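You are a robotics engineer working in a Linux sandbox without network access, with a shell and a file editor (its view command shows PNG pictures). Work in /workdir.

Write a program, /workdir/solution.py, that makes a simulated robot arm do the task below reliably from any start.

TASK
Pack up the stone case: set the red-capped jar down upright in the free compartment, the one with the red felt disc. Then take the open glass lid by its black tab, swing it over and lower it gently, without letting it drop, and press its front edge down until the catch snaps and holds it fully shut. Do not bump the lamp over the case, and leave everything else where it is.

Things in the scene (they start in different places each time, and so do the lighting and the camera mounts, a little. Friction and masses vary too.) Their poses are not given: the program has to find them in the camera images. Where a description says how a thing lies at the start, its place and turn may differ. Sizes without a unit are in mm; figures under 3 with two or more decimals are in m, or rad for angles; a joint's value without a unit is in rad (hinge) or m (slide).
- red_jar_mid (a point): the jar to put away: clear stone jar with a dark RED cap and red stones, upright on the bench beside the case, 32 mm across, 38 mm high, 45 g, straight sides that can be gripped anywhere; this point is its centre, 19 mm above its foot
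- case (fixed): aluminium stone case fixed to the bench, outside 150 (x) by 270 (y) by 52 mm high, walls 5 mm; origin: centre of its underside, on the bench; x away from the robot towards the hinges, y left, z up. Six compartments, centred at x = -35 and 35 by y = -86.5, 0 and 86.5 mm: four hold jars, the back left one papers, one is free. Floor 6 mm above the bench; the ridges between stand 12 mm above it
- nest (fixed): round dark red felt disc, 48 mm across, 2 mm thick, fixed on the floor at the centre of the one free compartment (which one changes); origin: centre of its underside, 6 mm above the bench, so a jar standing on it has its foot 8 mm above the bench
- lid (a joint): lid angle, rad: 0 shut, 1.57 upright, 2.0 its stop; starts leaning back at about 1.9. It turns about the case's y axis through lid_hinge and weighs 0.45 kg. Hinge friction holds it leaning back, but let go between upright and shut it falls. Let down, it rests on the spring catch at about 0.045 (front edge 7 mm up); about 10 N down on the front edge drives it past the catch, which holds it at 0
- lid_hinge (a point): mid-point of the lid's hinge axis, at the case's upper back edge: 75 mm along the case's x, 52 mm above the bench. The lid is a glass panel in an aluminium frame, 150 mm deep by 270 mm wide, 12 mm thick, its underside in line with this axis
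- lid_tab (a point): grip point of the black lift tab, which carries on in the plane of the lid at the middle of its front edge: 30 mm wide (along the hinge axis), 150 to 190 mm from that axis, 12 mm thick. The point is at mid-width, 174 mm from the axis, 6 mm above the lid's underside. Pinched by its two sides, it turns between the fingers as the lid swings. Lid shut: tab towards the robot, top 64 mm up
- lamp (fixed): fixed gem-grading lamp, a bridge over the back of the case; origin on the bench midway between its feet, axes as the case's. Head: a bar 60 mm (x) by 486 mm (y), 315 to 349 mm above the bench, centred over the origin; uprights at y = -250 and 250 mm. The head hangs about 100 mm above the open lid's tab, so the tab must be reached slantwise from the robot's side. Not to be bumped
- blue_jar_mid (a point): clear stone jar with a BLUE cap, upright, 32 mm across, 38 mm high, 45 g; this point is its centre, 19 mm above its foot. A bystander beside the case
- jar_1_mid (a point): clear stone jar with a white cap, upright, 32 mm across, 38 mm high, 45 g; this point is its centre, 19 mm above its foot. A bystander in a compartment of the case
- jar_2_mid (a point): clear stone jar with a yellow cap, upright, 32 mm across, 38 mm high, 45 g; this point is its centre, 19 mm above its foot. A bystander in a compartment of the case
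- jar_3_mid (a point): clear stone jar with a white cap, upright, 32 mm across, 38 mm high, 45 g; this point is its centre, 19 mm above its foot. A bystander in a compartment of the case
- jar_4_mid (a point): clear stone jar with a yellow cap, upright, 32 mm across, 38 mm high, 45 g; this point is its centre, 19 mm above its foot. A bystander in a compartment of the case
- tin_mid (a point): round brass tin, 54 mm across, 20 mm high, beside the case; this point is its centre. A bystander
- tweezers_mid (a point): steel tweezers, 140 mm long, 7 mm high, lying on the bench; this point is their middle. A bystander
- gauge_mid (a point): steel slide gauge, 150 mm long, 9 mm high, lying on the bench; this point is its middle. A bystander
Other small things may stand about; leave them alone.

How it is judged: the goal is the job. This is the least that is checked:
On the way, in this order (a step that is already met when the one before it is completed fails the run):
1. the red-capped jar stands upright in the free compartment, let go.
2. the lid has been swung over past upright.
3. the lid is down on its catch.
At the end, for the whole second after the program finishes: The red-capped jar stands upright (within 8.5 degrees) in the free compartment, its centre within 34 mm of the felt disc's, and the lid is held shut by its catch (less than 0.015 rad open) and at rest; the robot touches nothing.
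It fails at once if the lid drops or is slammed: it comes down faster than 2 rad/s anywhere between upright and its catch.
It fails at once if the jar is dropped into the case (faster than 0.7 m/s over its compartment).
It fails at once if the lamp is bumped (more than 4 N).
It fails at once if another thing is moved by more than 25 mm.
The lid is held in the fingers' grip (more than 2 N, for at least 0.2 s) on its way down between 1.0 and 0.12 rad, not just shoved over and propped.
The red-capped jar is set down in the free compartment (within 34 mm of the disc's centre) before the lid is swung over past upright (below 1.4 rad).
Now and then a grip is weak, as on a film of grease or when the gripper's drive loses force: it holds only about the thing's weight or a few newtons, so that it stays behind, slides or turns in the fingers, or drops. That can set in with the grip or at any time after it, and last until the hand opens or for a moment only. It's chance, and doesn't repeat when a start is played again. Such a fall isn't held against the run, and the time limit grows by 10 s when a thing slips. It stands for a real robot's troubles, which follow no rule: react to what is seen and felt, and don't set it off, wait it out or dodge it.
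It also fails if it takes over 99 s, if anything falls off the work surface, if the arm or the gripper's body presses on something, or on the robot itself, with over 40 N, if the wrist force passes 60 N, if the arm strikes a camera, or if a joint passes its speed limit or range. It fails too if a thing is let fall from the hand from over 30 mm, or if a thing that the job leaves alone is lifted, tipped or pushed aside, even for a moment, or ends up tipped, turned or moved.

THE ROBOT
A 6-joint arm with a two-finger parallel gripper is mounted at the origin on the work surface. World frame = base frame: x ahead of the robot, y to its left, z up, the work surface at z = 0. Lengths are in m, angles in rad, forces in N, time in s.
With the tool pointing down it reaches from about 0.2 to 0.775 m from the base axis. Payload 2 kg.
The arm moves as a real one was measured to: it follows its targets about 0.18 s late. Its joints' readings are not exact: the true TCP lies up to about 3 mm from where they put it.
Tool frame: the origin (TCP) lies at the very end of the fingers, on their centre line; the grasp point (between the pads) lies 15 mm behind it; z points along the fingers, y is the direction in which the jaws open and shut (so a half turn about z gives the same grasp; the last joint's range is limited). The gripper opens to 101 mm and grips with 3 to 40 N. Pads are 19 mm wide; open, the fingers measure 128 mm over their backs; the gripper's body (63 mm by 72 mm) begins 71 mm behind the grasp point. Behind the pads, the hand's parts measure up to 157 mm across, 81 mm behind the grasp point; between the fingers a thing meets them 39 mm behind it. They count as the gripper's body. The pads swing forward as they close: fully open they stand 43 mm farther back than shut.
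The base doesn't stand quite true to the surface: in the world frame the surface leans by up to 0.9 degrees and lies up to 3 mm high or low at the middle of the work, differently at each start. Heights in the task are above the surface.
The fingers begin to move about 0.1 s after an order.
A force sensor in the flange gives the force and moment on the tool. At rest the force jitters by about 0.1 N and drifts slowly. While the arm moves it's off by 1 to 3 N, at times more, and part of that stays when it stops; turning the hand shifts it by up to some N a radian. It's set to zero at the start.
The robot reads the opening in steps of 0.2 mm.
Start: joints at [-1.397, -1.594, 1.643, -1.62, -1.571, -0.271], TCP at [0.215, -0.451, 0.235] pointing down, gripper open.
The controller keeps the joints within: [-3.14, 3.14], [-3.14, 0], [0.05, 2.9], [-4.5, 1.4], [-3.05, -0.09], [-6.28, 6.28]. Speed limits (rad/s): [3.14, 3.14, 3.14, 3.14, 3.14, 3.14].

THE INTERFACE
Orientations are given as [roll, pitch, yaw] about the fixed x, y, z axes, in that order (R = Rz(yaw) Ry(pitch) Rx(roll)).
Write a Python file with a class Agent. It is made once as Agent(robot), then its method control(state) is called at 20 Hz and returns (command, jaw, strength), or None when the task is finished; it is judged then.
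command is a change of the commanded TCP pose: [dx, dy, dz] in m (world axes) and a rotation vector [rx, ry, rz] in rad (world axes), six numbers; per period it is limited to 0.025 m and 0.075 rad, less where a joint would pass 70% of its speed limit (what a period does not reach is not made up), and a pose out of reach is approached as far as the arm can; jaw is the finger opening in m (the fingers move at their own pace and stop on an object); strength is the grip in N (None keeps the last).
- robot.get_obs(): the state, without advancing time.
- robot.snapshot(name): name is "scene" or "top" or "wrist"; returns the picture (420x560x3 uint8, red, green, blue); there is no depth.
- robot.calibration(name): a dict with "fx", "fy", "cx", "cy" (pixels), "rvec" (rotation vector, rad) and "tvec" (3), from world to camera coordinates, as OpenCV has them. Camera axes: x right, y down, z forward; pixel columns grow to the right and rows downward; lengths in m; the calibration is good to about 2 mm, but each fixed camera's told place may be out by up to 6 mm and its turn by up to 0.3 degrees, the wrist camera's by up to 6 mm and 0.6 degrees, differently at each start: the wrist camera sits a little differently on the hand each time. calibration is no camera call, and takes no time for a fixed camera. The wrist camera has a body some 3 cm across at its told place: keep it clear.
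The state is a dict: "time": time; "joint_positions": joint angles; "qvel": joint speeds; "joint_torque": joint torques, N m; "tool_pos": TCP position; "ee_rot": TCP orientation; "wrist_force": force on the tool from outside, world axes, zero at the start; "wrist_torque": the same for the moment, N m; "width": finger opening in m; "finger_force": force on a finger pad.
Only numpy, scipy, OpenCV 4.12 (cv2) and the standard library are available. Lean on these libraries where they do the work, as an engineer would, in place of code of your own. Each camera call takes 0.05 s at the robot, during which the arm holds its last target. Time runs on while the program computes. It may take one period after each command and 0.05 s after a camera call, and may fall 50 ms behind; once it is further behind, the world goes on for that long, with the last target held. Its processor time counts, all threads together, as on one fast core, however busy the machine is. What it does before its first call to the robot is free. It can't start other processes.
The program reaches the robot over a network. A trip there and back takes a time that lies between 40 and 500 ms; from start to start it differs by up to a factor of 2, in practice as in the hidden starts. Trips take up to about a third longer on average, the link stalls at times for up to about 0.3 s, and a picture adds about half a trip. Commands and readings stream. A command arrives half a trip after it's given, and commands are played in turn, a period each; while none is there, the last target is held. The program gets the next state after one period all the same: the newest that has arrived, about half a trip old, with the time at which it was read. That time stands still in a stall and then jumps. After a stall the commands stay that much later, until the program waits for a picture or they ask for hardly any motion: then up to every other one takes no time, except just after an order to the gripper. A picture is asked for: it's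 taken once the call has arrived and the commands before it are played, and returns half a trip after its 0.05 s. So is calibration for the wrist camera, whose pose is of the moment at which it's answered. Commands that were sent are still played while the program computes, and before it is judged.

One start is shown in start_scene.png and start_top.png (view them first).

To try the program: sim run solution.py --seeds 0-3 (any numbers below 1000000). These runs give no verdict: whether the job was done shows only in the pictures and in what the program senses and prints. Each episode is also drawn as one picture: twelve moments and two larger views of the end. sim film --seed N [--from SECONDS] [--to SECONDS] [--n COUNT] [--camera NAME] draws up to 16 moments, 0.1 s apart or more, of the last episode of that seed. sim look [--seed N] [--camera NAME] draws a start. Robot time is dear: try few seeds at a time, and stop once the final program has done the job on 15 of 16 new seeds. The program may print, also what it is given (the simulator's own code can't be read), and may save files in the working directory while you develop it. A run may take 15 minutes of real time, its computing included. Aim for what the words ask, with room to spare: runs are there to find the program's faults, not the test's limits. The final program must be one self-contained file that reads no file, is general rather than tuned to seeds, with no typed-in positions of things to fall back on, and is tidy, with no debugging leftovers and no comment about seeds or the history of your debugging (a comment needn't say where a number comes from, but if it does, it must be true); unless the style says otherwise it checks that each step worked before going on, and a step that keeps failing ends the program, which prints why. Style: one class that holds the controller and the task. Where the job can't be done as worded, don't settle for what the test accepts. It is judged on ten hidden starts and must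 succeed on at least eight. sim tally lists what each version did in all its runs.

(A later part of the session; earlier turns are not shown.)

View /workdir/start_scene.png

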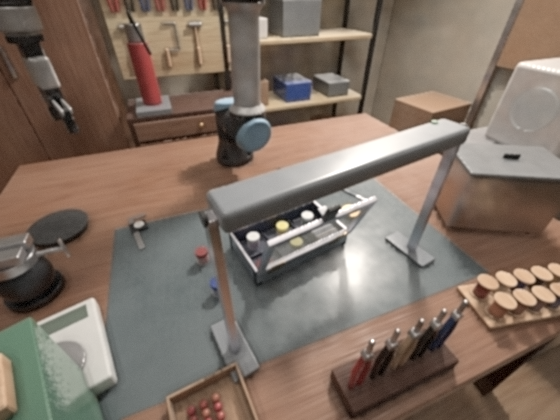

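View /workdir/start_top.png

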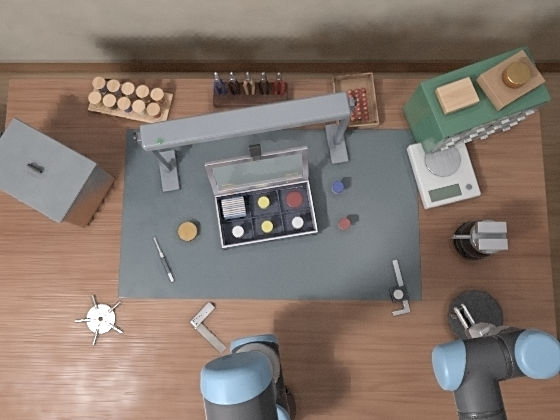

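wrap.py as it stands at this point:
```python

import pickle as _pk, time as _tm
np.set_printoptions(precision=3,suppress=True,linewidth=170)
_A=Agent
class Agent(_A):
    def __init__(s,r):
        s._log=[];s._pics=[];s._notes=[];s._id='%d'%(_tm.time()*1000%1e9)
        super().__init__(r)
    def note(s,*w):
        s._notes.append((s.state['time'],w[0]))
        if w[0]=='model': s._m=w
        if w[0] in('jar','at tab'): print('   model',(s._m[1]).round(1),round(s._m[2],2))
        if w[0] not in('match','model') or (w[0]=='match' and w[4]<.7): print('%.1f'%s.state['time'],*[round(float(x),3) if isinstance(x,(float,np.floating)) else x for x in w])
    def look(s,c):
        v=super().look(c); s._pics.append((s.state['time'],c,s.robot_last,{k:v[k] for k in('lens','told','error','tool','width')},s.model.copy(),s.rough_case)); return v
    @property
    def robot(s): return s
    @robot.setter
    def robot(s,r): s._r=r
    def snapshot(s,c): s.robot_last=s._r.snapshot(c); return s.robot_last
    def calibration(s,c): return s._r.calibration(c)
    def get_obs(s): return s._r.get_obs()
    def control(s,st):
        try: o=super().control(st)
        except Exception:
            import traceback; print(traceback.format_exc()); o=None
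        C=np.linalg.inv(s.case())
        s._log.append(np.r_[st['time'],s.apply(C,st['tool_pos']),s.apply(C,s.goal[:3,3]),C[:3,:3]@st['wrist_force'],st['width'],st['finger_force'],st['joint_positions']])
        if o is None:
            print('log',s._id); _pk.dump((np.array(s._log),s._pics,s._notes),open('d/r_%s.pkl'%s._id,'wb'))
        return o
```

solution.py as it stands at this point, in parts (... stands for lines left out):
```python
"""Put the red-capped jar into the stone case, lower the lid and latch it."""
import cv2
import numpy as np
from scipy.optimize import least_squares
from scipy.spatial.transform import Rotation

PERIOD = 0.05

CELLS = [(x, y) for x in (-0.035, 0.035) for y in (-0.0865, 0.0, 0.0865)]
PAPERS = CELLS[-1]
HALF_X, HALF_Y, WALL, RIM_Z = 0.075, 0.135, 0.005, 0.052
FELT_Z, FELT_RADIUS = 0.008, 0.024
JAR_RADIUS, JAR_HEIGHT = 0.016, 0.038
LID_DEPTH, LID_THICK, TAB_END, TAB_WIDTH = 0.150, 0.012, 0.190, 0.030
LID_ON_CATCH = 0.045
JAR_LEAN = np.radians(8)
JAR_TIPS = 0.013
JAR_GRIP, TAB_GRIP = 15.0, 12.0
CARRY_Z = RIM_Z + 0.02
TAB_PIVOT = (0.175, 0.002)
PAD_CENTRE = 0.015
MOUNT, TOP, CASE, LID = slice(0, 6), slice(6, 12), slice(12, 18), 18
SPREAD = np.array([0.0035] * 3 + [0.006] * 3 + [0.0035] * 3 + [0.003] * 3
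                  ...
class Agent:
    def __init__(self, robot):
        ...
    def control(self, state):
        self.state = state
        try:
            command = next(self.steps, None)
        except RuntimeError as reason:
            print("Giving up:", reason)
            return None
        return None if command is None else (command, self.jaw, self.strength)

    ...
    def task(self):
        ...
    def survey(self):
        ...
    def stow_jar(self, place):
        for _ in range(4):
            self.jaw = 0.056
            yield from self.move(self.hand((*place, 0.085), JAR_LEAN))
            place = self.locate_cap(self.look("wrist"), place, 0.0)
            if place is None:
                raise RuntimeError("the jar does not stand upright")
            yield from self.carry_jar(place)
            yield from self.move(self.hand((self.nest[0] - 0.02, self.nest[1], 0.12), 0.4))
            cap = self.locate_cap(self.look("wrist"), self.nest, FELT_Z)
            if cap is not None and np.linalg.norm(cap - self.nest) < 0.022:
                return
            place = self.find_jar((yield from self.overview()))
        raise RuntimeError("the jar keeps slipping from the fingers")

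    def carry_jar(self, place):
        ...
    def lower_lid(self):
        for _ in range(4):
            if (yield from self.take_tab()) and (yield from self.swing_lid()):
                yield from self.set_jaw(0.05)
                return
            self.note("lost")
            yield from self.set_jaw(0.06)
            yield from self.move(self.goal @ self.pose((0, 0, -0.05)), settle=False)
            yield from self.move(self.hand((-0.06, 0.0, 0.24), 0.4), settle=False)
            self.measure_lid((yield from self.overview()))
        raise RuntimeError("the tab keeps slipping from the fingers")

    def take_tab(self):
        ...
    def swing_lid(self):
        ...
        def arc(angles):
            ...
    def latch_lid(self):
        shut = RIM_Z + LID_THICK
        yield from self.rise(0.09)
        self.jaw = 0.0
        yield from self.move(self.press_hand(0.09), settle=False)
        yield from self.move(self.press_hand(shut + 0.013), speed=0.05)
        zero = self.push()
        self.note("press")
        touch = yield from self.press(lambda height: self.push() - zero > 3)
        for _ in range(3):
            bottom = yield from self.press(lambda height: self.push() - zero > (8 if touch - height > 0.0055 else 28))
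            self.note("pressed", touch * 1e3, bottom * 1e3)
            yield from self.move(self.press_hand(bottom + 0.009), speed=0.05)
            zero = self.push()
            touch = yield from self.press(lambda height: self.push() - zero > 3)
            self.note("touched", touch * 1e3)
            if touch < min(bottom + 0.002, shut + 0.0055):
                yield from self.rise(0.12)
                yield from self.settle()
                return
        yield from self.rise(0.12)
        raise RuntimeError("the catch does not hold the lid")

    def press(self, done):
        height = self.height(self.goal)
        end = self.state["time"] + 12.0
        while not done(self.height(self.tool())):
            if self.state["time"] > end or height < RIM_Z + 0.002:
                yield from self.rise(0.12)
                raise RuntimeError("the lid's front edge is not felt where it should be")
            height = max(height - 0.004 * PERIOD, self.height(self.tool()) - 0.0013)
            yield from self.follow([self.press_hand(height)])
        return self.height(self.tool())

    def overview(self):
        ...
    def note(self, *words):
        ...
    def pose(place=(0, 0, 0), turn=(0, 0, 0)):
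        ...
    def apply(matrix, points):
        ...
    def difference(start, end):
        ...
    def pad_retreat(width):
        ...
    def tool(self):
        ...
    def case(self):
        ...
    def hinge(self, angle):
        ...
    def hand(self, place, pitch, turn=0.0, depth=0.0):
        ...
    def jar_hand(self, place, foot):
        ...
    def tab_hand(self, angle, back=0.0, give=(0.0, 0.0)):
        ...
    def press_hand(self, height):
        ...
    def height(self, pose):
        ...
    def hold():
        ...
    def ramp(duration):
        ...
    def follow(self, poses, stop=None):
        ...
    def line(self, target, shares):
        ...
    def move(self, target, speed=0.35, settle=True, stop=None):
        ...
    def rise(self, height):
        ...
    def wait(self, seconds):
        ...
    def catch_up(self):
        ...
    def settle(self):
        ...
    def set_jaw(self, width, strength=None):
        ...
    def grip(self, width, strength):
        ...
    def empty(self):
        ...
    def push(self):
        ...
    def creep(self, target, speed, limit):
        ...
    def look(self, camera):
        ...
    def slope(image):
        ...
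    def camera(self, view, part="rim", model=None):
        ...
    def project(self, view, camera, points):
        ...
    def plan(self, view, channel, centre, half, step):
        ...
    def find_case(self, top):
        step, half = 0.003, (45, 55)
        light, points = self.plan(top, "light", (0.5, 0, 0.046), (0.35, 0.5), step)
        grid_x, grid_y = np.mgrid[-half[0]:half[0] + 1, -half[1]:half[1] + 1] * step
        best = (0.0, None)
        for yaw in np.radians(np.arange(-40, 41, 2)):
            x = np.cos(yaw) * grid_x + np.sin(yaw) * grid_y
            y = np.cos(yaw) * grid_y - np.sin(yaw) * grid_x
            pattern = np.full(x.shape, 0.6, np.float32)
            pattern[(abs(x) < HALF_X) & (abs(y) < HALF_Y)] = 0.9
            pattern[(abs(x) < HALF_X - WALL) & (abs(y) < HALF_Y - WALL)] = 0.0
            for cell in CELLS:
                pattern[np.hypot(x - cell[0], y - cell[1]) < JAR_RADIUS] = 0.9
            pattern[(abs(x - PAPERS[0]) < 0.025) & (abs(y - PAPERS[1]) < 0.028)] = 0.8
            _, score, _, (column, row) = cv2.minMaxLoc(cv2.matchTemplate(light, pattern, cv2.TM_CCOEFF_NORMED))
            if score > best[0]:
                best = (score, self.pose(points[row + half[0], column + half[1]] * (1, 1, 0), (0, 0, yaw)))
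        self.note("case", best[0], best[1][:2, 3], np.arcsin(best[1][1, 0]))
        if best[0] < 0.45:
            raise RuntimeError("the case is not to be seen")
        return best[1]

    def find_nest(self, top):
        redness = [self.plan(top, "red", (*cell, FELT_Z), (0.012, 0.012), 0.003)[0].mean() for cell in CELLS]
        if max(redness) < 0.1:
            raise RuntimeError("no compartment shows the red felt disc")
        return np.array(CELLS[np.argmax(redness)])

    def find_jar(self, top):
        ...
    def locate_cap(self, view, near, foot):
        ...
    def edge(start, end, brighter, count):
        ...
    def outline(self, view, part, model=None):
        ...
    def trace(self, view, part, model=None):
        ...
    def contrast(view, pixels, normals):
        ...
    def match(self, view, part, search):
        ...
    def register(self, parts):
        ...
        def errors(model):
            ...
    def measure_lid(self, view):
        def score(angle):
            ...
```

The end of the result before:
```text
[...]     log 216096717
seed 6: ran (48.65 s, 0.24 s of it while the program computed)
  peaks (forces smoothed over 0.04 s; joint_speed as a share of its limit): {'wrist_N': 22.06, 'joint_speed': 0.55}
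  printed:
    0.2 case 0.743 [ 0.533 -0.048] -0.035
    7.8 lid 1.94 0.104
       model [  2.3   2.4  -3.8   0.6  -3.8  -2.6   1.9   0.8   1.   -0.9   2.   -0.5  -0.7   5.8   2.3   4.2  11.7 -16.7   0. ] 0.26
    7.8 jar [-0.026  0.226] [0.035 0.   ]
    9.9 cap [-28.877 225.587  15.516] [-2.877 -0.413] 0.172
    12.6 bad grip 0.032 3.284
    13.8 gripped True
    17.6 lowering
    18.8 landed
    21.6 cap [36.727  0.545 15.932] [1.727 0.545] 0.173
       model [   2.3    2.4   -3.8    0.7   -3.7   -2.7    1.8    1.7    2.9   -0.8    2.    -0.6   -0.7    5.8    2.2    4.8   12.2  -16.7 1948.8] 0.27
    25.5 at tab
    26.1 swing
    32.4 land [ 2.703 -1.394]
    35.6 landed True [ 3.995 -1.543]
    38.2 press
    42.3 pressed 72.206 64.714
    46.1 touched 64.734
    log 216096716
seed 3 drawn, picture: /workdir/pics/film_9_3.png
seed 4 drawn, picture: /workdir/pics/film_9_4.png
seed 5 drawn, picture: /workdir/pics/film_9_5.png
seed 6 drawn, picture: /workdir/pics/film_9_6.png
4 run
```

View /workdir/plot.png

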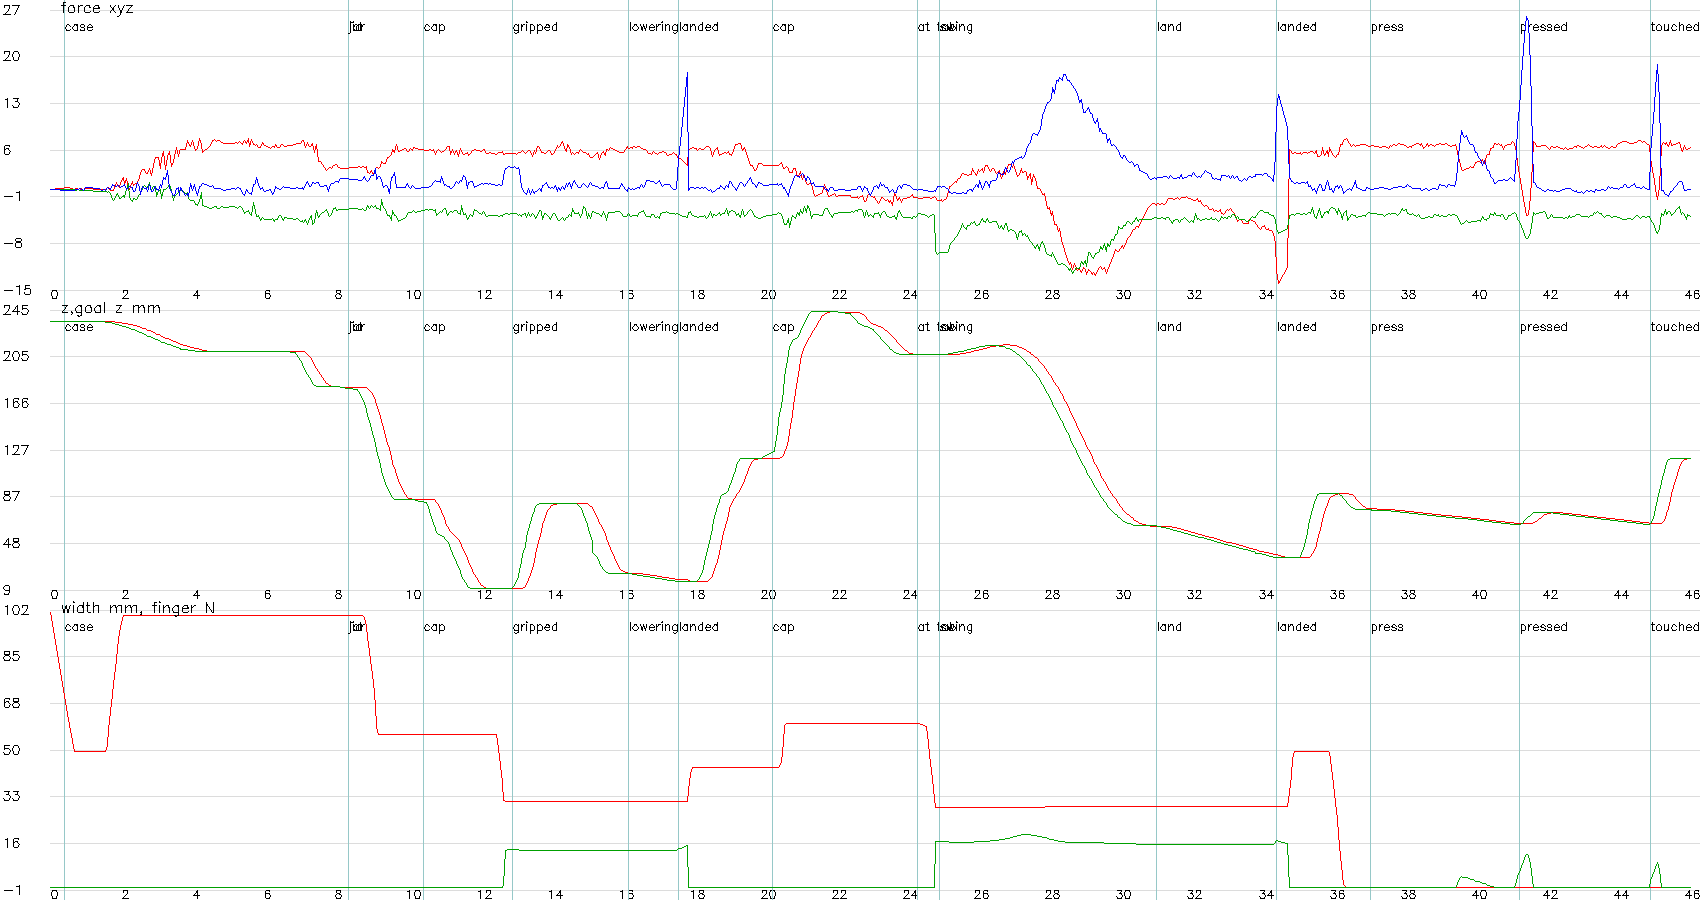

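```bash
cd /workdir; cat > src.py <<'E'
"""Put the red-capped jar into the stone case, lower the lid and latch it.

The top camera finds the case, the free compartment and the jar. Edges seen by
both cameras (finger pads, case rim, lid tab) then fix the cameras' mounting
errors, the case's pose and the lid's angle in one least-squares fit. All
contacts are made by feel. Places are in the case's frame, in metres.
"""
import cv2
import numpy as np
from scipy.optimize import least_squares
from scipy.spatial.transform import Rotation

PERIOD = 0.05

# Sizes of the things.
HALF_X, HALF_Y, WALL, RIM_Z, FELT_Z = 0.075, 0.135, 0.005, 0.052, 0.008
CELLS = [(x, y) for x in (-0.035, 0.035) for y in (-0.0865, 0.0, 0.0865)]
PAPERS = CELLS[-1]
JAR_RADIUS, JAR_HEIGHT = 0.016, 0.038
LID_DEPTH, LID_THICK, TAB_END, TAB_WIDTH = 0.150, 0.012, 0.190, 0.030
LID_ON_CATCH = 0.045
FINGER_THICK, PAD_HALF = 0.0135, 0.0095

# How they are held.
GRASP_DEPTH = 0.014         # from the fingertips back to the point that holds
JAR_LEAN = np.radians(8)    # keeps the wrist away from the lamp
JAR_HOLD_Z = 0.027          # height of that point above the jar's foot
CARRY_Z = RIM_Z + 0.02
TAB_PIVOT = (0.181, 0.003)  # from the hinge axis, and above the lid's underside
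JAR_GRIP, TAB_GRIP, UNLATCH_GRIP = 15.0, 12.0, 25.0

# The fitted model: corrections (shift, turn) to the wrist camera, the top camera
# and the rough case pose, then the lid's angle; and how far each may stray.
WRIST, TOP, CASE, LID = slice(0, 6), slice(6, 12), slice(12, 18), 18
SPREAD = np.array([0.0035] * 3 + [0.006] * 3 + [0.0035] * 3 + [0.003] * 3
                  + [0.02, 0.02, 0.003, 0.006, 0.006, 0.05, 0.3])


class Agent:
    """The task is a generator that yields one motion command per control period."""

    def __init__(self, robot):
        self.robot = robot
        self.state = robot.get_obs()
        self.goal = self.tool()
        self.home = self.goal[:3, 3]
        self.jaw, self.strength = 0.05, JAR_GRIP
        self.lenses = {name: robot.calibration(name) for name in ("top", "wrist")}
        self.rough_case = np.eye(4)
        self.model = np.zeros(len(SPREAD))
        self.matches = []
        self.nest = None
        self.lid_held = 0.0
        self.steps = self.task()

    def control(self, state):
        self.state = state
        try:
            command = next(self.steps, None)
        except RuntimeError as reason:
            print("Giving up:", reason)
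            return None
        return None if command is None else (command, self.jaw, self.strength)

    # ------------------------------------------------------------------ task

    def task(self):
        jar = yield from self.survey()
        yield from self.stow_jar(jar)
        yield from self.lower_lid()
        yield from self.latch_lid()
        print("Done: the jar is stowed and the lid is latched.")

    def survey(self):
        """Fit the model to pictures of the fingers and the case; return the jar's rough place."""
        yield np.zeros(6)
        top = self.look("top")
        self.rough_case = self.find_case(top)
        self.nest = self.find_nest(top)
        yield from self.set_jaw(0.05)
        self.register([(self.look("wrist"), "pads", 25), (top, "rim", 8)])
        self.jaw = 0.1
        for place, pitch, turn, search in (((-0.015, -0.03, 0.21), 0.0, 0.3, 28),
                                           ((-0.015, 0.03, 0.21), 0.0, -0.3, 12),
                                           ((-0.05, 0.0, 0.18), 0.4, 0.0, 12)):
            view = yield from self.view_from(self.hand(place, pitch, turn))
            if self.register([(view, "rim", search)]) < 0.5:
                raise RuntimeError("the case's rim is not where the top camera put it")
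        self.find_lid(top)
        self.note("jar", self.find_jar(top), self.nest)
        return self.find_jar(top)

    def stow_jar(self, near):
        """Move the jar into the free compartment, fetching it again if it slips."""
        place, foot = None, 0.0
        for _ in range(5):
            if place is None:
                self.jaw = 0.056
                view = yield from self.view_from(self.hand((*near, 0.085), JAR_LEAN))
                place, foot = self.find_cap(view, near, 0.0), 0.0
                if place is None:
                    raise RuntimeError("the jar is not standing upright on the bench")
            if not (yield from self.pick_jar(place, foot)):
                near, place = place, place if foot else None
                continue
            set_down = yield from self.deliver_jar()
            view = yield from self.view_from(self.hand((self.nest[0] - 0.02, self.nest[1], 0.12), 0.4))
            place, foot = self.find_cap(view, self.nest, FELT_Z), FELT_Z
            if place is None or np.linalg.norm(place - self.nest) > 0.03:
                near, place = self.find_jar((yield from self.overview())), None
            elif set_down or self.jar_opening(place, foot) < 2 * JAR_RADIUS + 0.006:
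                return  # a jar that fell in is seated again if the fingers fit round it
        raise RuntimeError("the jar keeps slipping from the fingers")

    def pick_jar(self, place, foot):
        """Grip the jar and lift it clear; if it slides in the fingers, leave it standing."""
        beside_wall = not foot and abs(place[1]) < HALF_Y + 0.052 and abs(place[0]) < HALF_X + 0.025
        turn = -np.sign(place[1]) * np.pi / 2 if beside_wall else 0.0
        opening = self.jar_opening(place, foot)
        self.jaw = opening
        yield from self.move(self.jar_hand(place, foot + 0.05, turn), settle=False)
        yield from self.move(self.jar_hand(place, foot, turn), speed=0.08)
        if (yield from self.grip(2 * JAR_RADIUS, JAR_GRIP, opening)):
            before = self.cap_row(self.look("wrist"))
            yield from self.move(self.jar_hand(place, foot + 0.018, turn))
            slide = self.cap_row(self.look("wrist")) - before
            self.note("slide", slide, self.state["finger_force"])
            if abs(slide) < 3 and self.firm():
                yield from self.move(self.jar_hand(place, CARRY_Z, turn), speed=0.15, settle=False, stop=self.empty)
                if not self.empty():
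                    return True
            if not self.empty():
                yield from self.creep(self.jar_hand(place, foot, turn), 0.015)
        yield from self.set_jaw(opening)
        yield from self.rise(0.09)
        return False

    def deliver_jar(self):
        """Carry the jar over the felt and set it down; return False if it was lost on the way."""
        self.note("carry")
        for foot, speed in ((CARRY_Z, 0.25), (FELT_Z + 0.005, 0.1)):
            yield from self.move(self.jar_hand(self.nest, foot), speed, settle=False, stop=self.empty)
        yield from self.settle()
        held = not self.empty()
        if held:
            self.note("lowering", self.state["finger_force"])
            yield from self.creep(self.jar_hand(self.nest, FELT_Z - 0.006), 0.004)
            self.note("landed", self.height(self.tool()) * 1e3)
        yield from self.set_jaw(0.044 if held else 0.03)
        yield from self.rise(0.09)
        return held

    def lower_lid(self):
        """Bring the lid down onto its catch by the tab, wherever a slip leaves it."""
        for _ in range(4):
            was_down = self.model[LID] < 0.1
            landed = (yield from self.take_tab()) and (yield from self.swing_lid())
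            yield from self.set_jaw(0.05)
            if landed:
                self.model[LID] = LID_ON_CATCH
            else:
                self.note("lost")
                yield from self.move(self.goal @ self.pose((0, 0, -0.05)), settle=False)
                yield from self.move(self.hand((-0.06, 0.0, 0.24), 0.4), settle=False)
                self.find_lid((yield from self.overview()))
            # A lid that came down without a proper hold is lifted a little and lowered again, once.
            if self.model[LID] < 0.1 and (self.lid_held > 0.4 or was_down or self.state["time"] > 70):
                return
        raise RuntimeError("the tab keeps slipping from the fingers")

    def take_tab(self):
        """Come in slantwise under the lamp and pinch the tab by its sides."""
        self.jaw = 0.06
        if self.model[LID] < 0.1:
            yield from self.rise(0.09)
            yield from self.view_from(self.tab_hand(self.model[LID], back=0.06))
        else:
            yield from self.move(self.hand((-0.02, 0.0, 0.22), 0.7), settle=False)
            view = yield from self.view_from(self.tab_hand(self.model[LID], back=0.06))
            self.register([(view, "tab", 8)])
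        yield from self.move(self.tab_hand(self.model[LID], back=0.04), settle=False)
        yield from self.move(self.tab_hand(self.model[LID]), speed=0.06)
        self.note("at tab")
        return (yield from self.grip(TAB_WIDTH, TAB_GRIP, 0.05))

    def swing_lid(self):
        """Lower the lid until the catch is felt; return False if the tab was lost."""
        give = np.zeros(2)

        def arc(angles):
            # The arm is stiff, so the arc yields to where the hinge pulls the hand.
            for angle in angles:
                pivot = self.apply(self.tool(), (0, 0, -GRASP_DEPTH - self.pad_retreat(TAB_WIDTH)))
                x, y, z = self.apply(np.linalg.inv(self.case() @ self.hinge(0.0)), pivot)
                pull = np.clip((np.hypot(x, z) - np.hypot(*TAB_PIVOT), y), -0.004, 0.004)
                give[:] += (pull - give) * PERIOD / 0.3
                if 0.15 < np.arctan2(z, -x) < 0.95 and self.firm():
                    self.lid_held += PERIOD
                yield self.tab_hand(angle, give=give)

        def turn(start, end):
            return self.follow(arc(start + (end - start) * self.ramp(1.5 + 2.5 * abs(end - start))), self.empty)

        self.note("swing")
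        start, low = self.model[LID], 0.14
        if start < 0.1:
            self.strength = UNLATCH_GRIP
            yield from turn(start, 0.5)
            start, self.strength = 0.5, TAB_GRIP
        yield from turn(start, low)
        yield from self.settle()
        self.note("land", give * 1e3)
        zero = self.push()
        yield from self.follow(arc(np.arange(low, -0.08, -0.035 * PERIOD)),
                               lambda: self.empty() or self.push() - zero > 4.0)
        self.note("landed", self.height(self.tool()) * 1e3, give * 1e3, self.lid_held, self.push() - zero)
        return not self.empty()

    def latch_lid(self):
        """Press the front edge home with shut fingers, let go, and feel that it stayed down."""
        shut = RIM_Z + LID_THICK
        yield from self.rise(0.09)
        self.jaw = 0.0
        yield from self.view_from(self.press_hand(0.09))
        self.note("press")
        touch, zero = yield from self.touch_lid(shut + 0.013)
        for force in (24.0, 28.0, 32.0):
            # Once the edge has travelled past the catch, a light force shows that it is home.
            bottom = yield from self.press(lambda z: self.push() - zero > (6.0 if touch - z > 0.005 else force))
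            self.note("pressed", touch * 1e3, bottom * 1e3)
            touch, zero = yield from self.touch_lid(bottom + 0.009)
            self.note("touched", touch * 1e3)
            if touch < min(bottom + 0.002, shut + 0.005):
                break
        else:
            yield from self.rise(0.12)
            raise RuntimeError("the catch does not hold the lid")
        yield from self.rise(0.12)
        yield from self.settle()

    def touch_lid(self, start):
        """Come down from a height onto the front edge; return its height and the force's zero."""
        yield from self.move(self.press_hand(start), speed=0.05)
        zero = self.push()
        return (yield from self.press(lambda z: self.push() - zero > 3.0)), zero

    def press(self, done):
        """Go down until done(height). The goal leads the hand so little that lag cannot overload it."""
        height, end = self.height(self.goal), self.state["time"] + 12.0
        while not done(self.height(self.tool())):
            if self.state["time"] > end or height < RIM_Z + 0.002:
                yield from self.rise(0.12)
                raise RuntimeError("the lid's front edge is not felt where it should be")
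            height = max(height - 0.004 * PERIOD, self.height(self.tool()) - 0.0012)
            yield from self.follow([self.press_hand(height)])
        return self.height(self.tool())

    def overview(self):
        """Take the arm out of the top camera's way and return its view."""
        yield from self.rise(0.15)
        aside = self.hand((0, 0, 0), 0.0)
        aside[:3, 3] = self.home
        yield from self.move(aside, speed=0.45)
        return self.look("top")

    # ----------------------------------------------------------------- poses

    @staticmethod
    def pose(place=(0, 0, 0), turn=(0, 0, 0)):
        matrix = np.eye(4)
        matrix[:3, :3] = cv2.Rodrigues(np.array(turn, float))[0]
        matrix[:3, 3] = place
        return matrix

    @staticmethod
    def apply(matrix, points):
        return np.asarray(points) @ matrix[:3, :3].T + matrix[:3, 3]

    @staticmethod
    def difference(start, end):
        turn = Rotation.from_matrix(end[:3, :3] @ start[:3, :3].T)
        return np.r_[end[:3, 3] - start[:3, 3], turn.as_rotvec()]

    @staticmethod
    def pad_retreat(width):
        """How far the fingertips stand behind the TCP at an opening."""
        link, offset = 0.055, 0.0034
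        return np.sqrt(link ** 2 - offset ** 2) - np.sqrt(link ** 2 - (width / 2 + offset) ** 2)

    @staticmethod
    def jar_opening(place, foot):
        """The opening for going down round the jar; in the case, the side walls limit it."""
        room = HALF_Y - WALL - abs(place[1]) - FINGER_THICK - 0.003
        return min(0.05, 2 * room) if foot else 0.056

    def tool(self):
        return self.pose(self.state["tool_pos"], Rotation.from_euler("xyz", self.state["ee_rot"]).as_rotvec())

    def case(self):
        return self.rough_case @ self.pose(*self.model[CASE].reshape(2, 3))

    def hinge(self, angle):
        """The lid's frame in the case's; the tab lies along its -x."""
        return self.pose((HALF_X, 0, RIM_Z), (0, angle, 0))

    def height(self, pose):
        return self.apply(np.linalg.inv(self.case()), pose[:3, 3])[2]

    def hand(self, place, pitch, turn=0.0, depth=0.0):
        """A TCP pose `depth` beyond a place: jaws along the hinge, hand leaning to its camera's side."""
        return (self.case() @ self.pose(place, (0, 0, turn)) @ self.pose(turn=(0, np.pi - pitch, 0))
                @ self.pose((0, 0, depth)))

    def jar_hand(self, place, foot, turn=0.0):
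        return self.hand((*place, foot + JAR_HOLD_Z), JAR_LEAN, turn, GRASP_DEPTH + self.pad_retreat(2 * JAR_RADIUS))

    def tab_hand(self, angle, back=0.0, give=(0.0, 0.0)):
        """The hand on the tab: slanted under the lamp, nearly upright with the lid down."""
        place = self.apply(self.hinge(angle), (-TAB_PIVOT[0] - give[0], give[1], TAB_PIVOT[1]))
        return self.hand(place, np.radians(10 + 22 * angle), 0.0, GRASP_DEPTH + self.pad_retreat(TAB_WIDTH) - back)

    def press_hand(self, height):
        return self.hand((HALF_X - LID_DEPTH, 0, height), 0.0)

    # ------------------------------------------------------ motion and feel

    @staticmethod
    def ramp(duration):
        """Shares from 0 to 1, one per period, starting and ending at rest."""
        count = int(np.ceil(duration / PERIOD))
        return 0.5 - 0.5 * np.cos(np.pi * np.arange(1, count + 1) / count)

    def follow(self, poses, stop=None):
        for pose in poses:
            if stop and stop():
                return
            command, self.goal = self.difference(self.goal, pose), pose
            yield command

    def line(self, target, shares):
        start, change = self.goal, self.difference(self.goal, target)
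        for share in shares:
            pose = self.pose(turn=share * change[3:]) @ start
            pose[:3, 3] = start[:3, 3] + share * change[:3]
            yield pose

    def move(self, target, speed=0.35, settle=True, stop=None):
        change = self.difference(self.goal, target)
        duration = np.pi / 2 * max(np.linalg.norm(change[:3]) / speed, np.linalg.norm(change[3:]) / 1.1, 0.3)
        yield from self.follow(self.line(target, self.ramp(duration)), stop)
        if settle:
            yield from self.settle()

    def rise(self, height):
        climb = height - self.height(self.goal)
        if climb > 0:
            yield from self.move(self.pose((0, 0, climb)) @ self.goal, speed=0.15, settle=False)

    def creep(self, target, speed):
        """Go down slowly until what is held touches."""
        zero = self.push()
        count = int(np.linalg.norm(self.difference(self.goal, target)[:3]) / speed / PERIOD) + 1
        yield from self.follow(self.line(target, np.linspace(0, 1, count + 1)[1:]), lambda: self.push() - zero > 2.5)

    def view_from(self, target):
        """Move through free space, make up for what the controller clipped, and take a wrist picture."""
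        for _ in range(3):
            yield from self.move(target)
            miss = self.difference(self.tool(), target)
            if np.linalg.norm(miss[:3]) < 0.001 and np.linalg.norm(miss[3:]) < 0.004:
                return self.look("wrist")
            self.note("clipped", miss)
            self.goal = self.tool()
        raise RuntimeError("the arm does not reach its goal")

    def wait(self, seconds):
        end = self.state["time"] + seconds
        while self.state["time"] < end:
            yield np.zeros(6)

    def catch_up(self):
        """Wait for the link: this call is answered only once the commands before it are played."""
        self.robot.calibration("wrist")
        self.state = self.robot.get_obs()

    def settle(self):
        self.catch_up()
        yield from self.wait(0.25)
        end = self.state["time"] + 0.6
        while np.abs(self.state["qvel"]).max() > 0.012 and self.state["time"] < end:
            yield np.zeros(6)

    def set_jaw(self, width):
        self.jaw = width
        yield np.zeros(6)
        self.catch_up()
        yield from self.wait(0.2)
        for _ in range(15):
            before = self.state["width"]
            yield from self.wait(0.1)
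            if abs(self.state["width"] - before) < 0.0003:
                break

    def grip(self, width, strength, opening):
        """Close on a thing of known width; a grip that feels wrong is opened and tried again."""
        self.strength = strength
        for _ in range(2):
            yield from self.set_jaw(0.0)
            if abs(self.state["width"] - width) < 0.004 and self.firm():
                return True
            self.note("bad grip", self.state["width"], self.state["finger_force"])
            yield from self.set_jaw(opening)
        return False

    def empty(self):
        return self.state["width"] < 0.022

    def firm(self):
        return not self.empty() and self.state["finger_force"] > 0.5 * self.strength

    def push(self):
        return self.state["wrist_force"][2]

    # ---------------------------------------------------------------- vision

    def look(self, name):
        """Take a picture; return a view with its camera as told, brightness, edges and redness."""
        image = self.robot.snapshot(name).astype(np.float32)
        lens = self.lenses[name] if name == "top" else self.robot.calibration(name)
        self.state = self.robot.get_obs()
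        red, green, blue = cv2.split(cv2.GaussianBlur(image, (0, 0), 0.8))
        light = np.log((red + green + blue) / 3 + 25)
        return {"lens": np.array([[lens["fx"], 0, lens["cx"]], [0, lens["fy"], lens["cy"]], [0, 0, 1]]),
                "told": self.pose(lens["tvec"], lens["rvec"]), "error": TOP if name == "top" else WRIST,
                "tool": self.tool(), "width": self.state["width"], "light": light,
                "slope": np.dstack([cv2.Sobel(light, -1, 1, 0), cv2.Sobel(light, -1, 0, 1)]) / 8,
                "red": (red - green - 2 * np.abs(green - blue)) / (red + 20)}

    def camera(self, view, part, model):
        """The transform into a view's camera from the frame of a part: "pads", "rim" or "tab"."""
        camera = self.pose(*model[view["error"]].reshape(2, 3)) @ view["told"]
        if part == "pads":
            return camera @ view["tool"]
        camera = camera @ self.rough_case @ self.pose(*model[CASE].reshape(2, 3))
        return camera @ self.hinge(model[LID]) if part == "tab" else camera

    def project(self, view, part, model, points):
        rays = self.apply(self.camera(view, part, model), points) @ view["lens"].T
        return rays[..., :2] / rays[..., 2:]

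    def plan(self, view, channel, centre, half, step):
        """Resample a channel of a view on a level grid; return the values and the grid's points."""
        rows, columns = np.round(np.array(half) / step).astype(int)
        x, y = np.mgrid[-rows:rows + 1, -columns:columns + 1] * step
        points = np.dstack([x, y, 0 * x]) + centre
        pixels = self.project(view, "rim", self.model, points).astype(np.float32)
        return cv2.remap(view[channel], pixels, None, cv2.INTER_LINEAR), points

    def find_case(self, top):
        """Search the arm's reach for the case's pattern: bright rim, dark lining, bright contents."""
        step, rows, columns = 0.003, 45, 55
        light, points = self.plan(top, "light", (0.5, 0, FELT_Z + JAR_HEIGHT), (0.35, 0.5), step)
        grid_x, grid_y = np.mgrid[-rows:rows + 1, -columns:columns + 1] * step
        best, case = 0.45, None
        for yaw in np.radians(np.arange(-40, 41, 2)):
            x = np.cos(yaw) * grid_x + np.sin(yaw) * grid_y
            y = np.cos(yaw) * grid_y - np.sin(yaw) * grid_x
            pattern = np.full(x.shape, 0.6, np.float32)
            pattern[(abs(x) < HALF_X) & (abs(y) < HALF_Y)] = 0.9
            pattern[(abs(x) < HALF_X - WALL) & (abs(y) < HALF_Y - WALL)] = 0.0
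            for cell in CELLS:
                pattern[np.hypot(x - cell[0], y - cell[1]) < JAR_RADIUS] = 0.9
            pattern[(abs(x - PAPERS[0]) < 0.025) & (abs(y - PAPERS[1]) < 0.028)] = 0.8
            _, score, _, (column, row) = cv2.minMaxLoc(cv2.matchTemplate(light, pattern, cv2.TM_CCOEFF_NORMED))
            if score > best:
                best, case = score, self.pose(points[row + rows, column + columns] * (1, 1, 0), (0, 0, yaw))
        if case is None:
            raise RuntimeError("the case is not to be seen")
        self.note("case", best, case[:2, 3], np.arcsin(case[1, 0]))
        return case

    def find_nest(self, top):
        redness = [self.plan(top, "red", (*cell, FELT_Z), (0.012, 0.012), 0.003)[0].mean() for cell in CELLS]
        if max(redness) < 0.1:
            raise RuntimeError("no compartment shows the red felt disc")
        return np.array(CELLS[np.argmax(redness)])

    def find_jar(self, top):
        """The reddest cap-sized spot on the bench round the case, short of the lamp."""
        red, points = self.plan(top, "red", (-0.06, 0, JAR_HEIGHT), (0.17, 0.36), 0.002)
        red[(abs(points[..., 0]) < HALF_X + 0.005) & (abs(points[..., 1]) < HALF_Y + 0.005)] = 0
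        _, peak, _, (column, row) = cv2.minMaxLoc(cv2.GaussianBlur(np.maximum(red, 0), (0, 0), 4))
        self.note("red", peak)
        if peak < 0.08:
            raise RuntimeError("the jar stands neither on the bench nor in the free compartment")
        return points[row, column, :2]

    def find_cap(self, view, near, foot):
        """Fit a circle to the cap's far edge; return its centre, or None if no jar stands there."""
        red, points = self.plan(view, "red", (*near, foot + JAR_HEIGHT), (0.05, 0.05), 0.0005)
        mask = (red > max(0.08, 0.5 * np.percentile(red, 97))).astype(np.uint8)
        outlines = [points[line[:, 0, 1], line[:, 0, 0], :2]
                    for line in cv2.findContours(mask, cv2.RETR_EXTERNAL, cv2.CHAIN_APPROX_NONE)[0]
                    if cv2.contourArea(line) > 1500]
        if not outlines:
            return None
        outline = np.concatenate(outlines)
        away = near - np.linalg.inv(self.camera(view, "rim", self.model))[:2, 3]
        reach = outline @ away / np.linalg.norm(away)
        arc = outline[reach > reach.max() - 0.8 * JAR_RADIUS]
        fit = least_squares(lambda c: np.linalg.norm(arc - c[:2], axis=1) - c[2], [*arc.mean(0), JAR_RADIUS])
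        self.note("cap", fit.x * 1e3, (fit.x[:2] - near) * 1e3, fit.fun.std() * 1e3)
        return fit.x[:2] if abs(fit.x[2] - JAR_RADIUS) < 0.003 and fit.fun.std() < 0.001 else None

    def cap_row(self, view):
        """The picture row where the held jar's cap ends; it moves if the jar slides in the fingers."""
        column = int(self.project(view, "pads", self.model, (0, 0, -0.03))[0])
        profile = view["red"][200:360, column - 8:column + 9].mean(1)
        return np.flatnonzero(profile >= min(0.5 * profile.max(), profile.max()))[-1]

    def find_lid(self, top):
        """Find the lid's angle, among those at which it can rest, from the tab's outline."""
        def score(angle):
            _, pixels, normals = self.trace(top, "tab", np.r_[self.model[:LID], angle])
            return np.clip(self.contrast(top, pixels[None], normals), -0.3, 0.3).mean()

        self.model[LID] = max(np.r_[LID_ON_CATCH / 2, np.arange(1.3, 2.05, 0.004)], key=score)
        self.note("lid", self.model[LID], score(self.model[LID]), score(LID_ON_CATCH / 2))
        if score(self.model[LID]) < 0.04:
            raise RuntimeError("the lid's tab is not to be seen")
        self.matches = [match for match in self.matches if match[1] != "tab"] + [self.match(top, "tab", 2)[0]]

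    @staticmethod
    def edge(start, end, brighter, count):
        """Points on an edge, each with a neighbour along it and one on its brighter side."""
        points = np.linspace(start, end, count)
        return np.stack([points, points + np.subtract(end, start) * 0.01, points + np.multiply(brighter, 0.001)])

    def outline(self, view, part, model):
        """The edges of a part that a view can be relied on to show."""
        if part == "rim":
            x, y = HALF_X - WALL, HALF_Y - WALL
            edges = [self.edge((-HALF_X, -0.12, RIM_Z), (-HALF_X, 0.12, RIM_Z), (1, 0, 0), 25)]
            for s in (-1, 1):
                edges += [self.edge((s * x, -0.12, RIM_Z), (s * x, 0.12, RIM_Z), (s, 0, 0), 25),
                          self.edge((-0.06, s * y, RIM_Z), (0.06, s * y, RIM_Z), (0, s, 0), 15),
                          self.edge((-0.06, s * HALF_Y, RIM_Z), (0.06, s * HALF_Y, RIM_Z), (0, -s, 0), 15)]
        elif part == "pads":
            y, z = view["width"] / 2, -self.pad_retreat(view["width"])
            edges = []
            for s in (-1, 1):
                edges += [self.edge((PAD_HALF, s * (y + 0.004), z), (PAD_HALF, s * (y + 0.009), z), (0, 0, 1), 10),
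                          self.edge((0.008, s * y, z), (-0.008, s * y, z), (0, -s, 0), 10)]
        else:
            eye = np.linalg.inv(self.camera(view, part, model))[:3, 3]
            near, far = (LID_THICK, 0.0) if eye[2] > 0 else (0.0, LID_THICK)
            z = far if eye[0] < -TAB_END else near
            edges = [self.edge((-TAB_END, -0.012, z), (-TAB_END, 0.012, z), (-1, 0, 0), 14)]
            for s in (-1, 1):
                y, z = s * TAB_WIDTH / 2, far if s * eye[1] > TAB_WIDTH / 2 else near
                edges.append(self.edge((0.003 - TAB_END, y, z), (0.026 - TAB_END, y, z), (0, s, 0), 8))
        return np.concatenate(edges, axis=1)

    def trace(self, view, part, model):
        """A part's edge points, their pixels, and unit normals towards the brighter side."""
        outline = self.outline(view, part, model)
        pixels, along, brighter = self.project(view, part, model, outline)
        normals = (along - pixels)[:, ::-1] * (1, -1)
        normals *= (np.sign(np.sum(normals * (brighter - pixels), 1)) / np.linalg.norm(normals, axis=1))[:, None]
        return outline[0], pixels, normals

    @staticmethod
    def contrast(view, pixels, normals):
        return np.sum(cv2.remap(view["slope"], pixels.astype(np.float32), None, cv2.INTER_LINEAR) * normals, -1)

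    def match(self, view, part, search):
        """Find a part's edges within `search` pixels of the model; return them and the share found."""
        points, pixels, normals = self.trace(view, part, self.model)
        if part == "rim" and view["error"] == WRIST:
            clear_of_hand = pixels[:, 1] < np.where(abs(pixels[:, 0] - 235) < 115, 340, 255)
            points, pixels, normals = points[clear_of_hand], pixels[clear_of_hand], normals[clear_of_hand]
        shifts = np.mgrid[-search:search + 1, -search:search + 1].reshape(2, -1).T
        scores = np.clip(self.contrast(view, pixels + shifts[:, None], normals), -0.15, 0.15).mean(1)
        pixels = pixels + shifts[scores.argmax()]
        offsets = np.linspace(-1, 1, 41) * (4.0 if search else 2.5)
        profile = self.contrast(view, pixels[:, None] + offsets[:, None] * normals[:, None], normals[:, None])
        best, peak = profile.argmax(1), profile.max(1)
        found = (best > 0) & (best < len(offsets) - 1) & (peak > 0.03)
        weights = np.maximum(profile - 0.6 * peak[:, None], 0) * (abs(offsets - offsets[best, None]) < 1.5)
        pixels = pixels + (weights @ offsets / (weights.sum(1) + 1e-9))[:, None] * normals
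        self.note("match", part, shifts[scores.argmax()], scores.max(), found.mean())
        return (view, part, points[found], pixels[found], normals[found]), found.mean()

    def register(self, sights):
        """Refit the model with new (view, part, search) sights; return the least share of edges found."""
        prior = np.r_[np.zeros(LID), self.model[LID]]

        def errors(model, matches):
            rows = [(model - prior) / SPREAD]
            for view, part, points, pixels, normals in matches:
                miss = np.sum((self.project(view, part, model, points) - pixels) * normals, 1)
                rows.append(np.arcsinh(miss) / (2.0 if part == "rim" else 1.0))
            return np.concatenate(rows)

        for first in (True, False, False):
            new, shares = zip(*(self.match(view, part, search if first else 0) for view, part, search in sights))
            matches = self.matches + list(new)
            self.model = least_squares(errors, self.model, x_scale=SPREAD, ftol=1e-3, args=(matches,)).x
        self.matches = matches
        self.note("model", self.model * 1e3, errors(self.model, matches).std())
        return min(shares)
E
sed -i 's/self.lenses = {name: robot.calibration(name) for name in ("top", "wrist")}//; s/lens = self.lenses\[name\] if name == "top" else self.robot.calibration(name)/lens = self.robot.calibration(name)/' src.py
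python3 - <<'E'
s=open('/workdir/src.py').read()
s=s.replace("JAR_GRIP\n        \n","JAR_GRIP\n")
s=s.replace("np.flatnonzero(profile >= min(0.5 * profile.max(), profile.max()))[-1]","max(np.flatnonzero(profile > 0.5 * profile.max()), default=0)")
open('/workdir/src.py','w').write(s)
w=open('/workdir/wrap.py').read()
w=w.replace("s._id='%d'%(_tm.time()*1000%1e9)","s._id='%d_%s'%(_tm.time()%1e6,__import__('os').urandom(2).hex())")
open('/workdir/wrap.py','w').write(w)
E
cat > build.sh <<'E'
grep -v '^\s*self\.note(' src.py > solution.py
cat src.py wrap.py > dev.py
E
sh build.sh; sim run dev.py --seeds 7-12
```

```text
seed 7: ran (47.83 s, 0.19 s of it while the program computed)
  peaks (forces smoothed over 0.04 s; joint_speed as a share of its limit): {'wrist_N': 18.1, 'joint_speed': 0.59}
  printed:
    0.2 case 0.748 [0.548 0.063] -0.105
    7.7 lid 1.936 0.174 0.001
    7.7 red 0.28
       model [-1.2  0.4 -2.1 -6.  -0.3 -2.1  1.4  0.1  0.6 -0.3  1.5 -0.3 -1.2  2.9  1.5 11.   4.6 -6.9  0. ] 0.29
    7.7 jar [-0.054 -0.222] [ 0.035 -0.086]
    7.7 red 0.28
    9.6 cap [ -54.03  -222.067   15.219] [-0.03  -0.067] 0.164
    13.8 slide -1 13.699
    14.4 carry
    16.8 lowering 13.704
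    18.0 landed 19.298
    20.6 cap [ 37.784 -85.986  15.112] [2.784 0.514] 0.177
       model [  -1.7    0.9   -1.4   -3.6    0.7   -4.1    1.3    0.7    2.2   -0.2    1.5   -0.6   -1.     3.     2.2   14.7   -0.4   -8.7 1945.4] 0.32
    24.5 at tab
    25.2 swing
    31.7 land [ 2.141 -1.584]
    34.5 landed 47.935 [ 2.348 -1.661] 2.95 4.582
    36.9 press
    41.4 pressed 72.45 65.023
    45.4 touched 64.986
    Done: the jar is stowed and the lid is latched.
    log 216355_1bf3
seed 8: ran (50.94 s, 0.17 s of it while the program computed)
  peaks (forces smoothed over 0.04 s; joint_speed as a share of its limit): {'wrist_N': 24.68, 'joint_speed': 0.55}
  printed:
    0.2 case 0.765 [ 0.476 -0.003] -0.175
    8.6 lid 1.884 0.15 -0.001
    8.6 red 0.269
       model [-1.2  2.7 -1.   0.7 -1.3  5.1  1.8 -0.1  1.4  0.1  2.  -0.1 -2.4  5.1 -0.7  3.9  9.5 18.   0. ] 0.29
    8.6 jar [-0.064 -0.22 ] [-0.035  0.   ]
    8.6 red 0.269
    10.6 cap [ -61.486 -220.549   15.438] [ 2.514 -0.549] 0.146
    15.0 slide 1 13.696
    15.6 carry
    18.5 lowering 13.703
    20.4 landed 16.513
    23.3 cap [-35.099   1.096  15.654] [-0.099  1.096] 0.167
       model [  -1.4    2.3   -1.7   -0.8   -0.2    2.     0.9   -0.2    1.8    0.2    1.7   -1.1   -2.5    5.    -1.2   14.1   11.8   15.6 1885.6] 0.33
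    27.4 at tab
    28.0 swing
    34.3 land [ 1.901 -0.695]
    37.1 landed 48.177 [ 2.095 -1.263] 2.95 4.478
    39.6 press
    44.6 pressed 72.717 65.296
    48.5 touched 65.37
    Done: the jar is stowed and the lid is latched.
    log 216355_0bd6
seed 9: ran (48.93 s, 0.19 s of it while the program computed)
  peaks (forces smoothed over 0.04 s; joint_speed as a share of its limit): {'wrist_N': 18.29, 'joint_speed': 0.58}
  printed:
    0.2 case 0.692 [ 0.569 -0.03 ] 0.105
    7.7 lid 1.88 0.262 0.027
    7.7 red 0.286
       model [  2.5   2.3  -0.8   8.8  -1.    0.    0.2  -2.7   1.    2.8   0.2  -0.  -10.7   0.4  -0.1   1.7  12.1   2.2   0. ] 0.27
    7.7 jar [-0.058 -0.212] [-0.035 -0.086]
    7.7 red 0.286
    9.6 cap [ -55.487 -214.362   15.124] [ 2.513 -2.362] 0.156
    13.6 slide 1 13.725
    14.2 carry
    16.4 lowering 13.72
    18.3 landed 16.898
    21.0 cap [-35.846 -85.678  17.148] [-0.846  0.822] 0.235
       model [   3.2    1.3   -2.5    4.3   -2.3    0.3   -0.    -1.2    3.6    3.2    0.2   -0.2  -11.1    0.2   -1.8    1.8   23.4    2.6 1882.1] 0.35
    25.2 at tab
    25.8 swing
    32.1 land [-0.195 -1.836]
    35.0 landed 47.249 [-0.103 -2.061] 3.0 5.237
    37.7 press
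    42.8 pressed 72.052 64.756
    46.5 touched 64.807
    Done: the jar is stowed and the lid is latched.
    log 216355_ccb8
seed 10: ran (48.41 s, 0.2 s of it while the program computed)
  peaks (forces smoothed over 0.04 s; joint_speed as a share of its limit): {'wrist_N': 21.3, 'joint_speed': 0.58}
  printed:
    0.2 case 0.723 [0.545 0.036] -0.14
    8.1 lid 1.912 0.132 0.001
    8.1 red 0.247
       model [-2.3  3.6  3.1  1.6 -7.5 -1.9  0.5 -0.1  1.  -0.1  0.6  0.1 -0.8 -0.1  0.7  5.  15.2 -7.   0. ] 0.32
    8.1 jar [-0.028  0.21 ] [0.035 0.   ]
    8.1 red 0.247
    10.0 cap [-28.139 210.156  15.071] [-0.139  0.156] 0.157
    13.8 slide 0 13.707
    14.4 carry
    17.2 lowering 13.702
    18.6 landed 18.312
    21.2 cap [37.124  0.589 15.493] [2.124 0.589] 0.155
       model [  -2.5    4.     3.7    3.4   -7.4   -3.3    1.2    0.8    2.9    0.1    0.6    0.8   -0.6    0.1    1.3    6.7   11.5   -8.3 1921.1] 0.33
    25.0 at tab
    25.6 swing
    32.2 land [ 1.509 -1.635]
    35.0 landed 48.577 [ 1.71  -1.749] 2.85 6.588
    37.4 press
    42.4 pressed 72.758 65.152
    46.0 touched 65.178
    Done: the jar is stowed and the lid is latched.
    log 216355_5c2e
seed 11: ran (49.31 s, 0.33 s of it while the program computed)
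  peaks (forces smoothed over 0.04 s; joint_speed as a share of its limit): {'wrist_N': 24.23, 'joint_speed': 0.59}
  printed:
    0.2 case 0.713 [0.467 0.048] -0.105
    7.8 match rim [0 0] 0.042 0.563
    7.8 match rim [0 0] 0.038 0.57
    7.8 lid 1.96 0.224 0.003
    7.8 red 0.264
       model [  3.3  -1.3  -0.8 -32.4  -1.3   4.5   1.5   1.3   1.3  -1.4   1.7  -0.2   2.9   3.1   0.3  -0.2 -10.6   4.6   0. ] 0.46
    7.8 jar [-0.056 -0.22 ] [-0.035  0.   ]
    7.8 red 0.264
    9.8 cap [ -54.501 -221.923   14.796] [ 1.499 -1.923] 0.155
    13.6 slide 0 13.677
    14.2 carry
    16.9 lowering 13.685
    18.7 landed 16.714
    21.5 cap [-38.234   1.173  15.683] [-3.234  1.173] 0.24
    23.5 match tab [-8 -3] 0.034 0.267
    23.5 match tab [0 0] 0.018 0.167
    23.5 match tab [0 0] 0.013 0.167
       model [   2.8   -1.2   -0.9  -31.8    1.4    3.3    0.7    1.2    1.7   -1.4    1.3   -1.     3.     2.6    0.3    6.6  -11.1    3.5 1959.4] 0.47
    25.5 at tab
    26.1 swing
    32.6 land [ 3.464 -0.895]
    35.1 landed 50.089 [ 3.405 -1.21 ] 2.95 7.579
    37.4 press
    43.1 pressed 68.921 61.254
    46.8 touched 61.278
    Done: the jar is stowed and the lid is latched.
    log 216453_44f5
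seed 12: ran (50.63 s, 0.27 s of it while the program computed)
  peaks (forces smoothed over 0.04 s; joint_speed as a share of its limit): {'wrist_N': 26.1, 'joint_speed': 0.57}
  printed:
    0.2 case 0.68 [0.428 0.135] 0.209
    8.2 lid 1.896 0.212 0.003
    8.2 red 0.282
       model [  3.8   0.5  -2.6   2.3 -14.8  -1.1  -0.8  -1.    1.5   1.1  -0.6   0.2  -4.9  -1.9  -0.5   3.1  -0.7  -5.    0. ] 0.3
    8.2 jar [-0.006  0.202] [-0.035  0.086]
    8.2 red 0.282
    10.2 cap [ -8.892 201.521  14.876] [-2.892 -0.479] 0.233
    14.3 slide 1 13.696
    14.9 carry
    17.1 lowering 13.705
    18.4 landed 18.853
    21.1 cap [-35.719  86.416  16.194] [-0.719 -0.084] 0.413
       model [   3.6   -0.3   -4.    -1.3  -14.1   -1.1   -1.2   -0.4    2.4    1.2   -0.7   -0.3   -5.1   -1.9   -1.8    2.8    8.4   -5.2 1890.2] 0.35
    25.4 at tab
    26.0 swing
    32.4 land [ 4.    -0.594]
    36.1 landed 41.965 [ 4.    -1.057] 2.8 8.033
    38.8 press
    44.0 pressed 71.666 64.363
    48.0 touched 64.394
    Done: the jar is stowed and the lid is latched.
    log 216463_b356
seed 7 drawn, picture: /workdir/pics/film_15_7.png
seed 8 drawn, picture: /workdir/pics/film_15_8.png
seed 9 drawn, picture: /workdir/pics/film_15_9.png
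seed 10 drawn, picture: /workdir/pics/film_15_10.png
seed 11 drawn, picture: /workdir/pics/film_15_11.png
seed 12 drawn, picture: /workdir/pics/film_15_12.png
6 run
```

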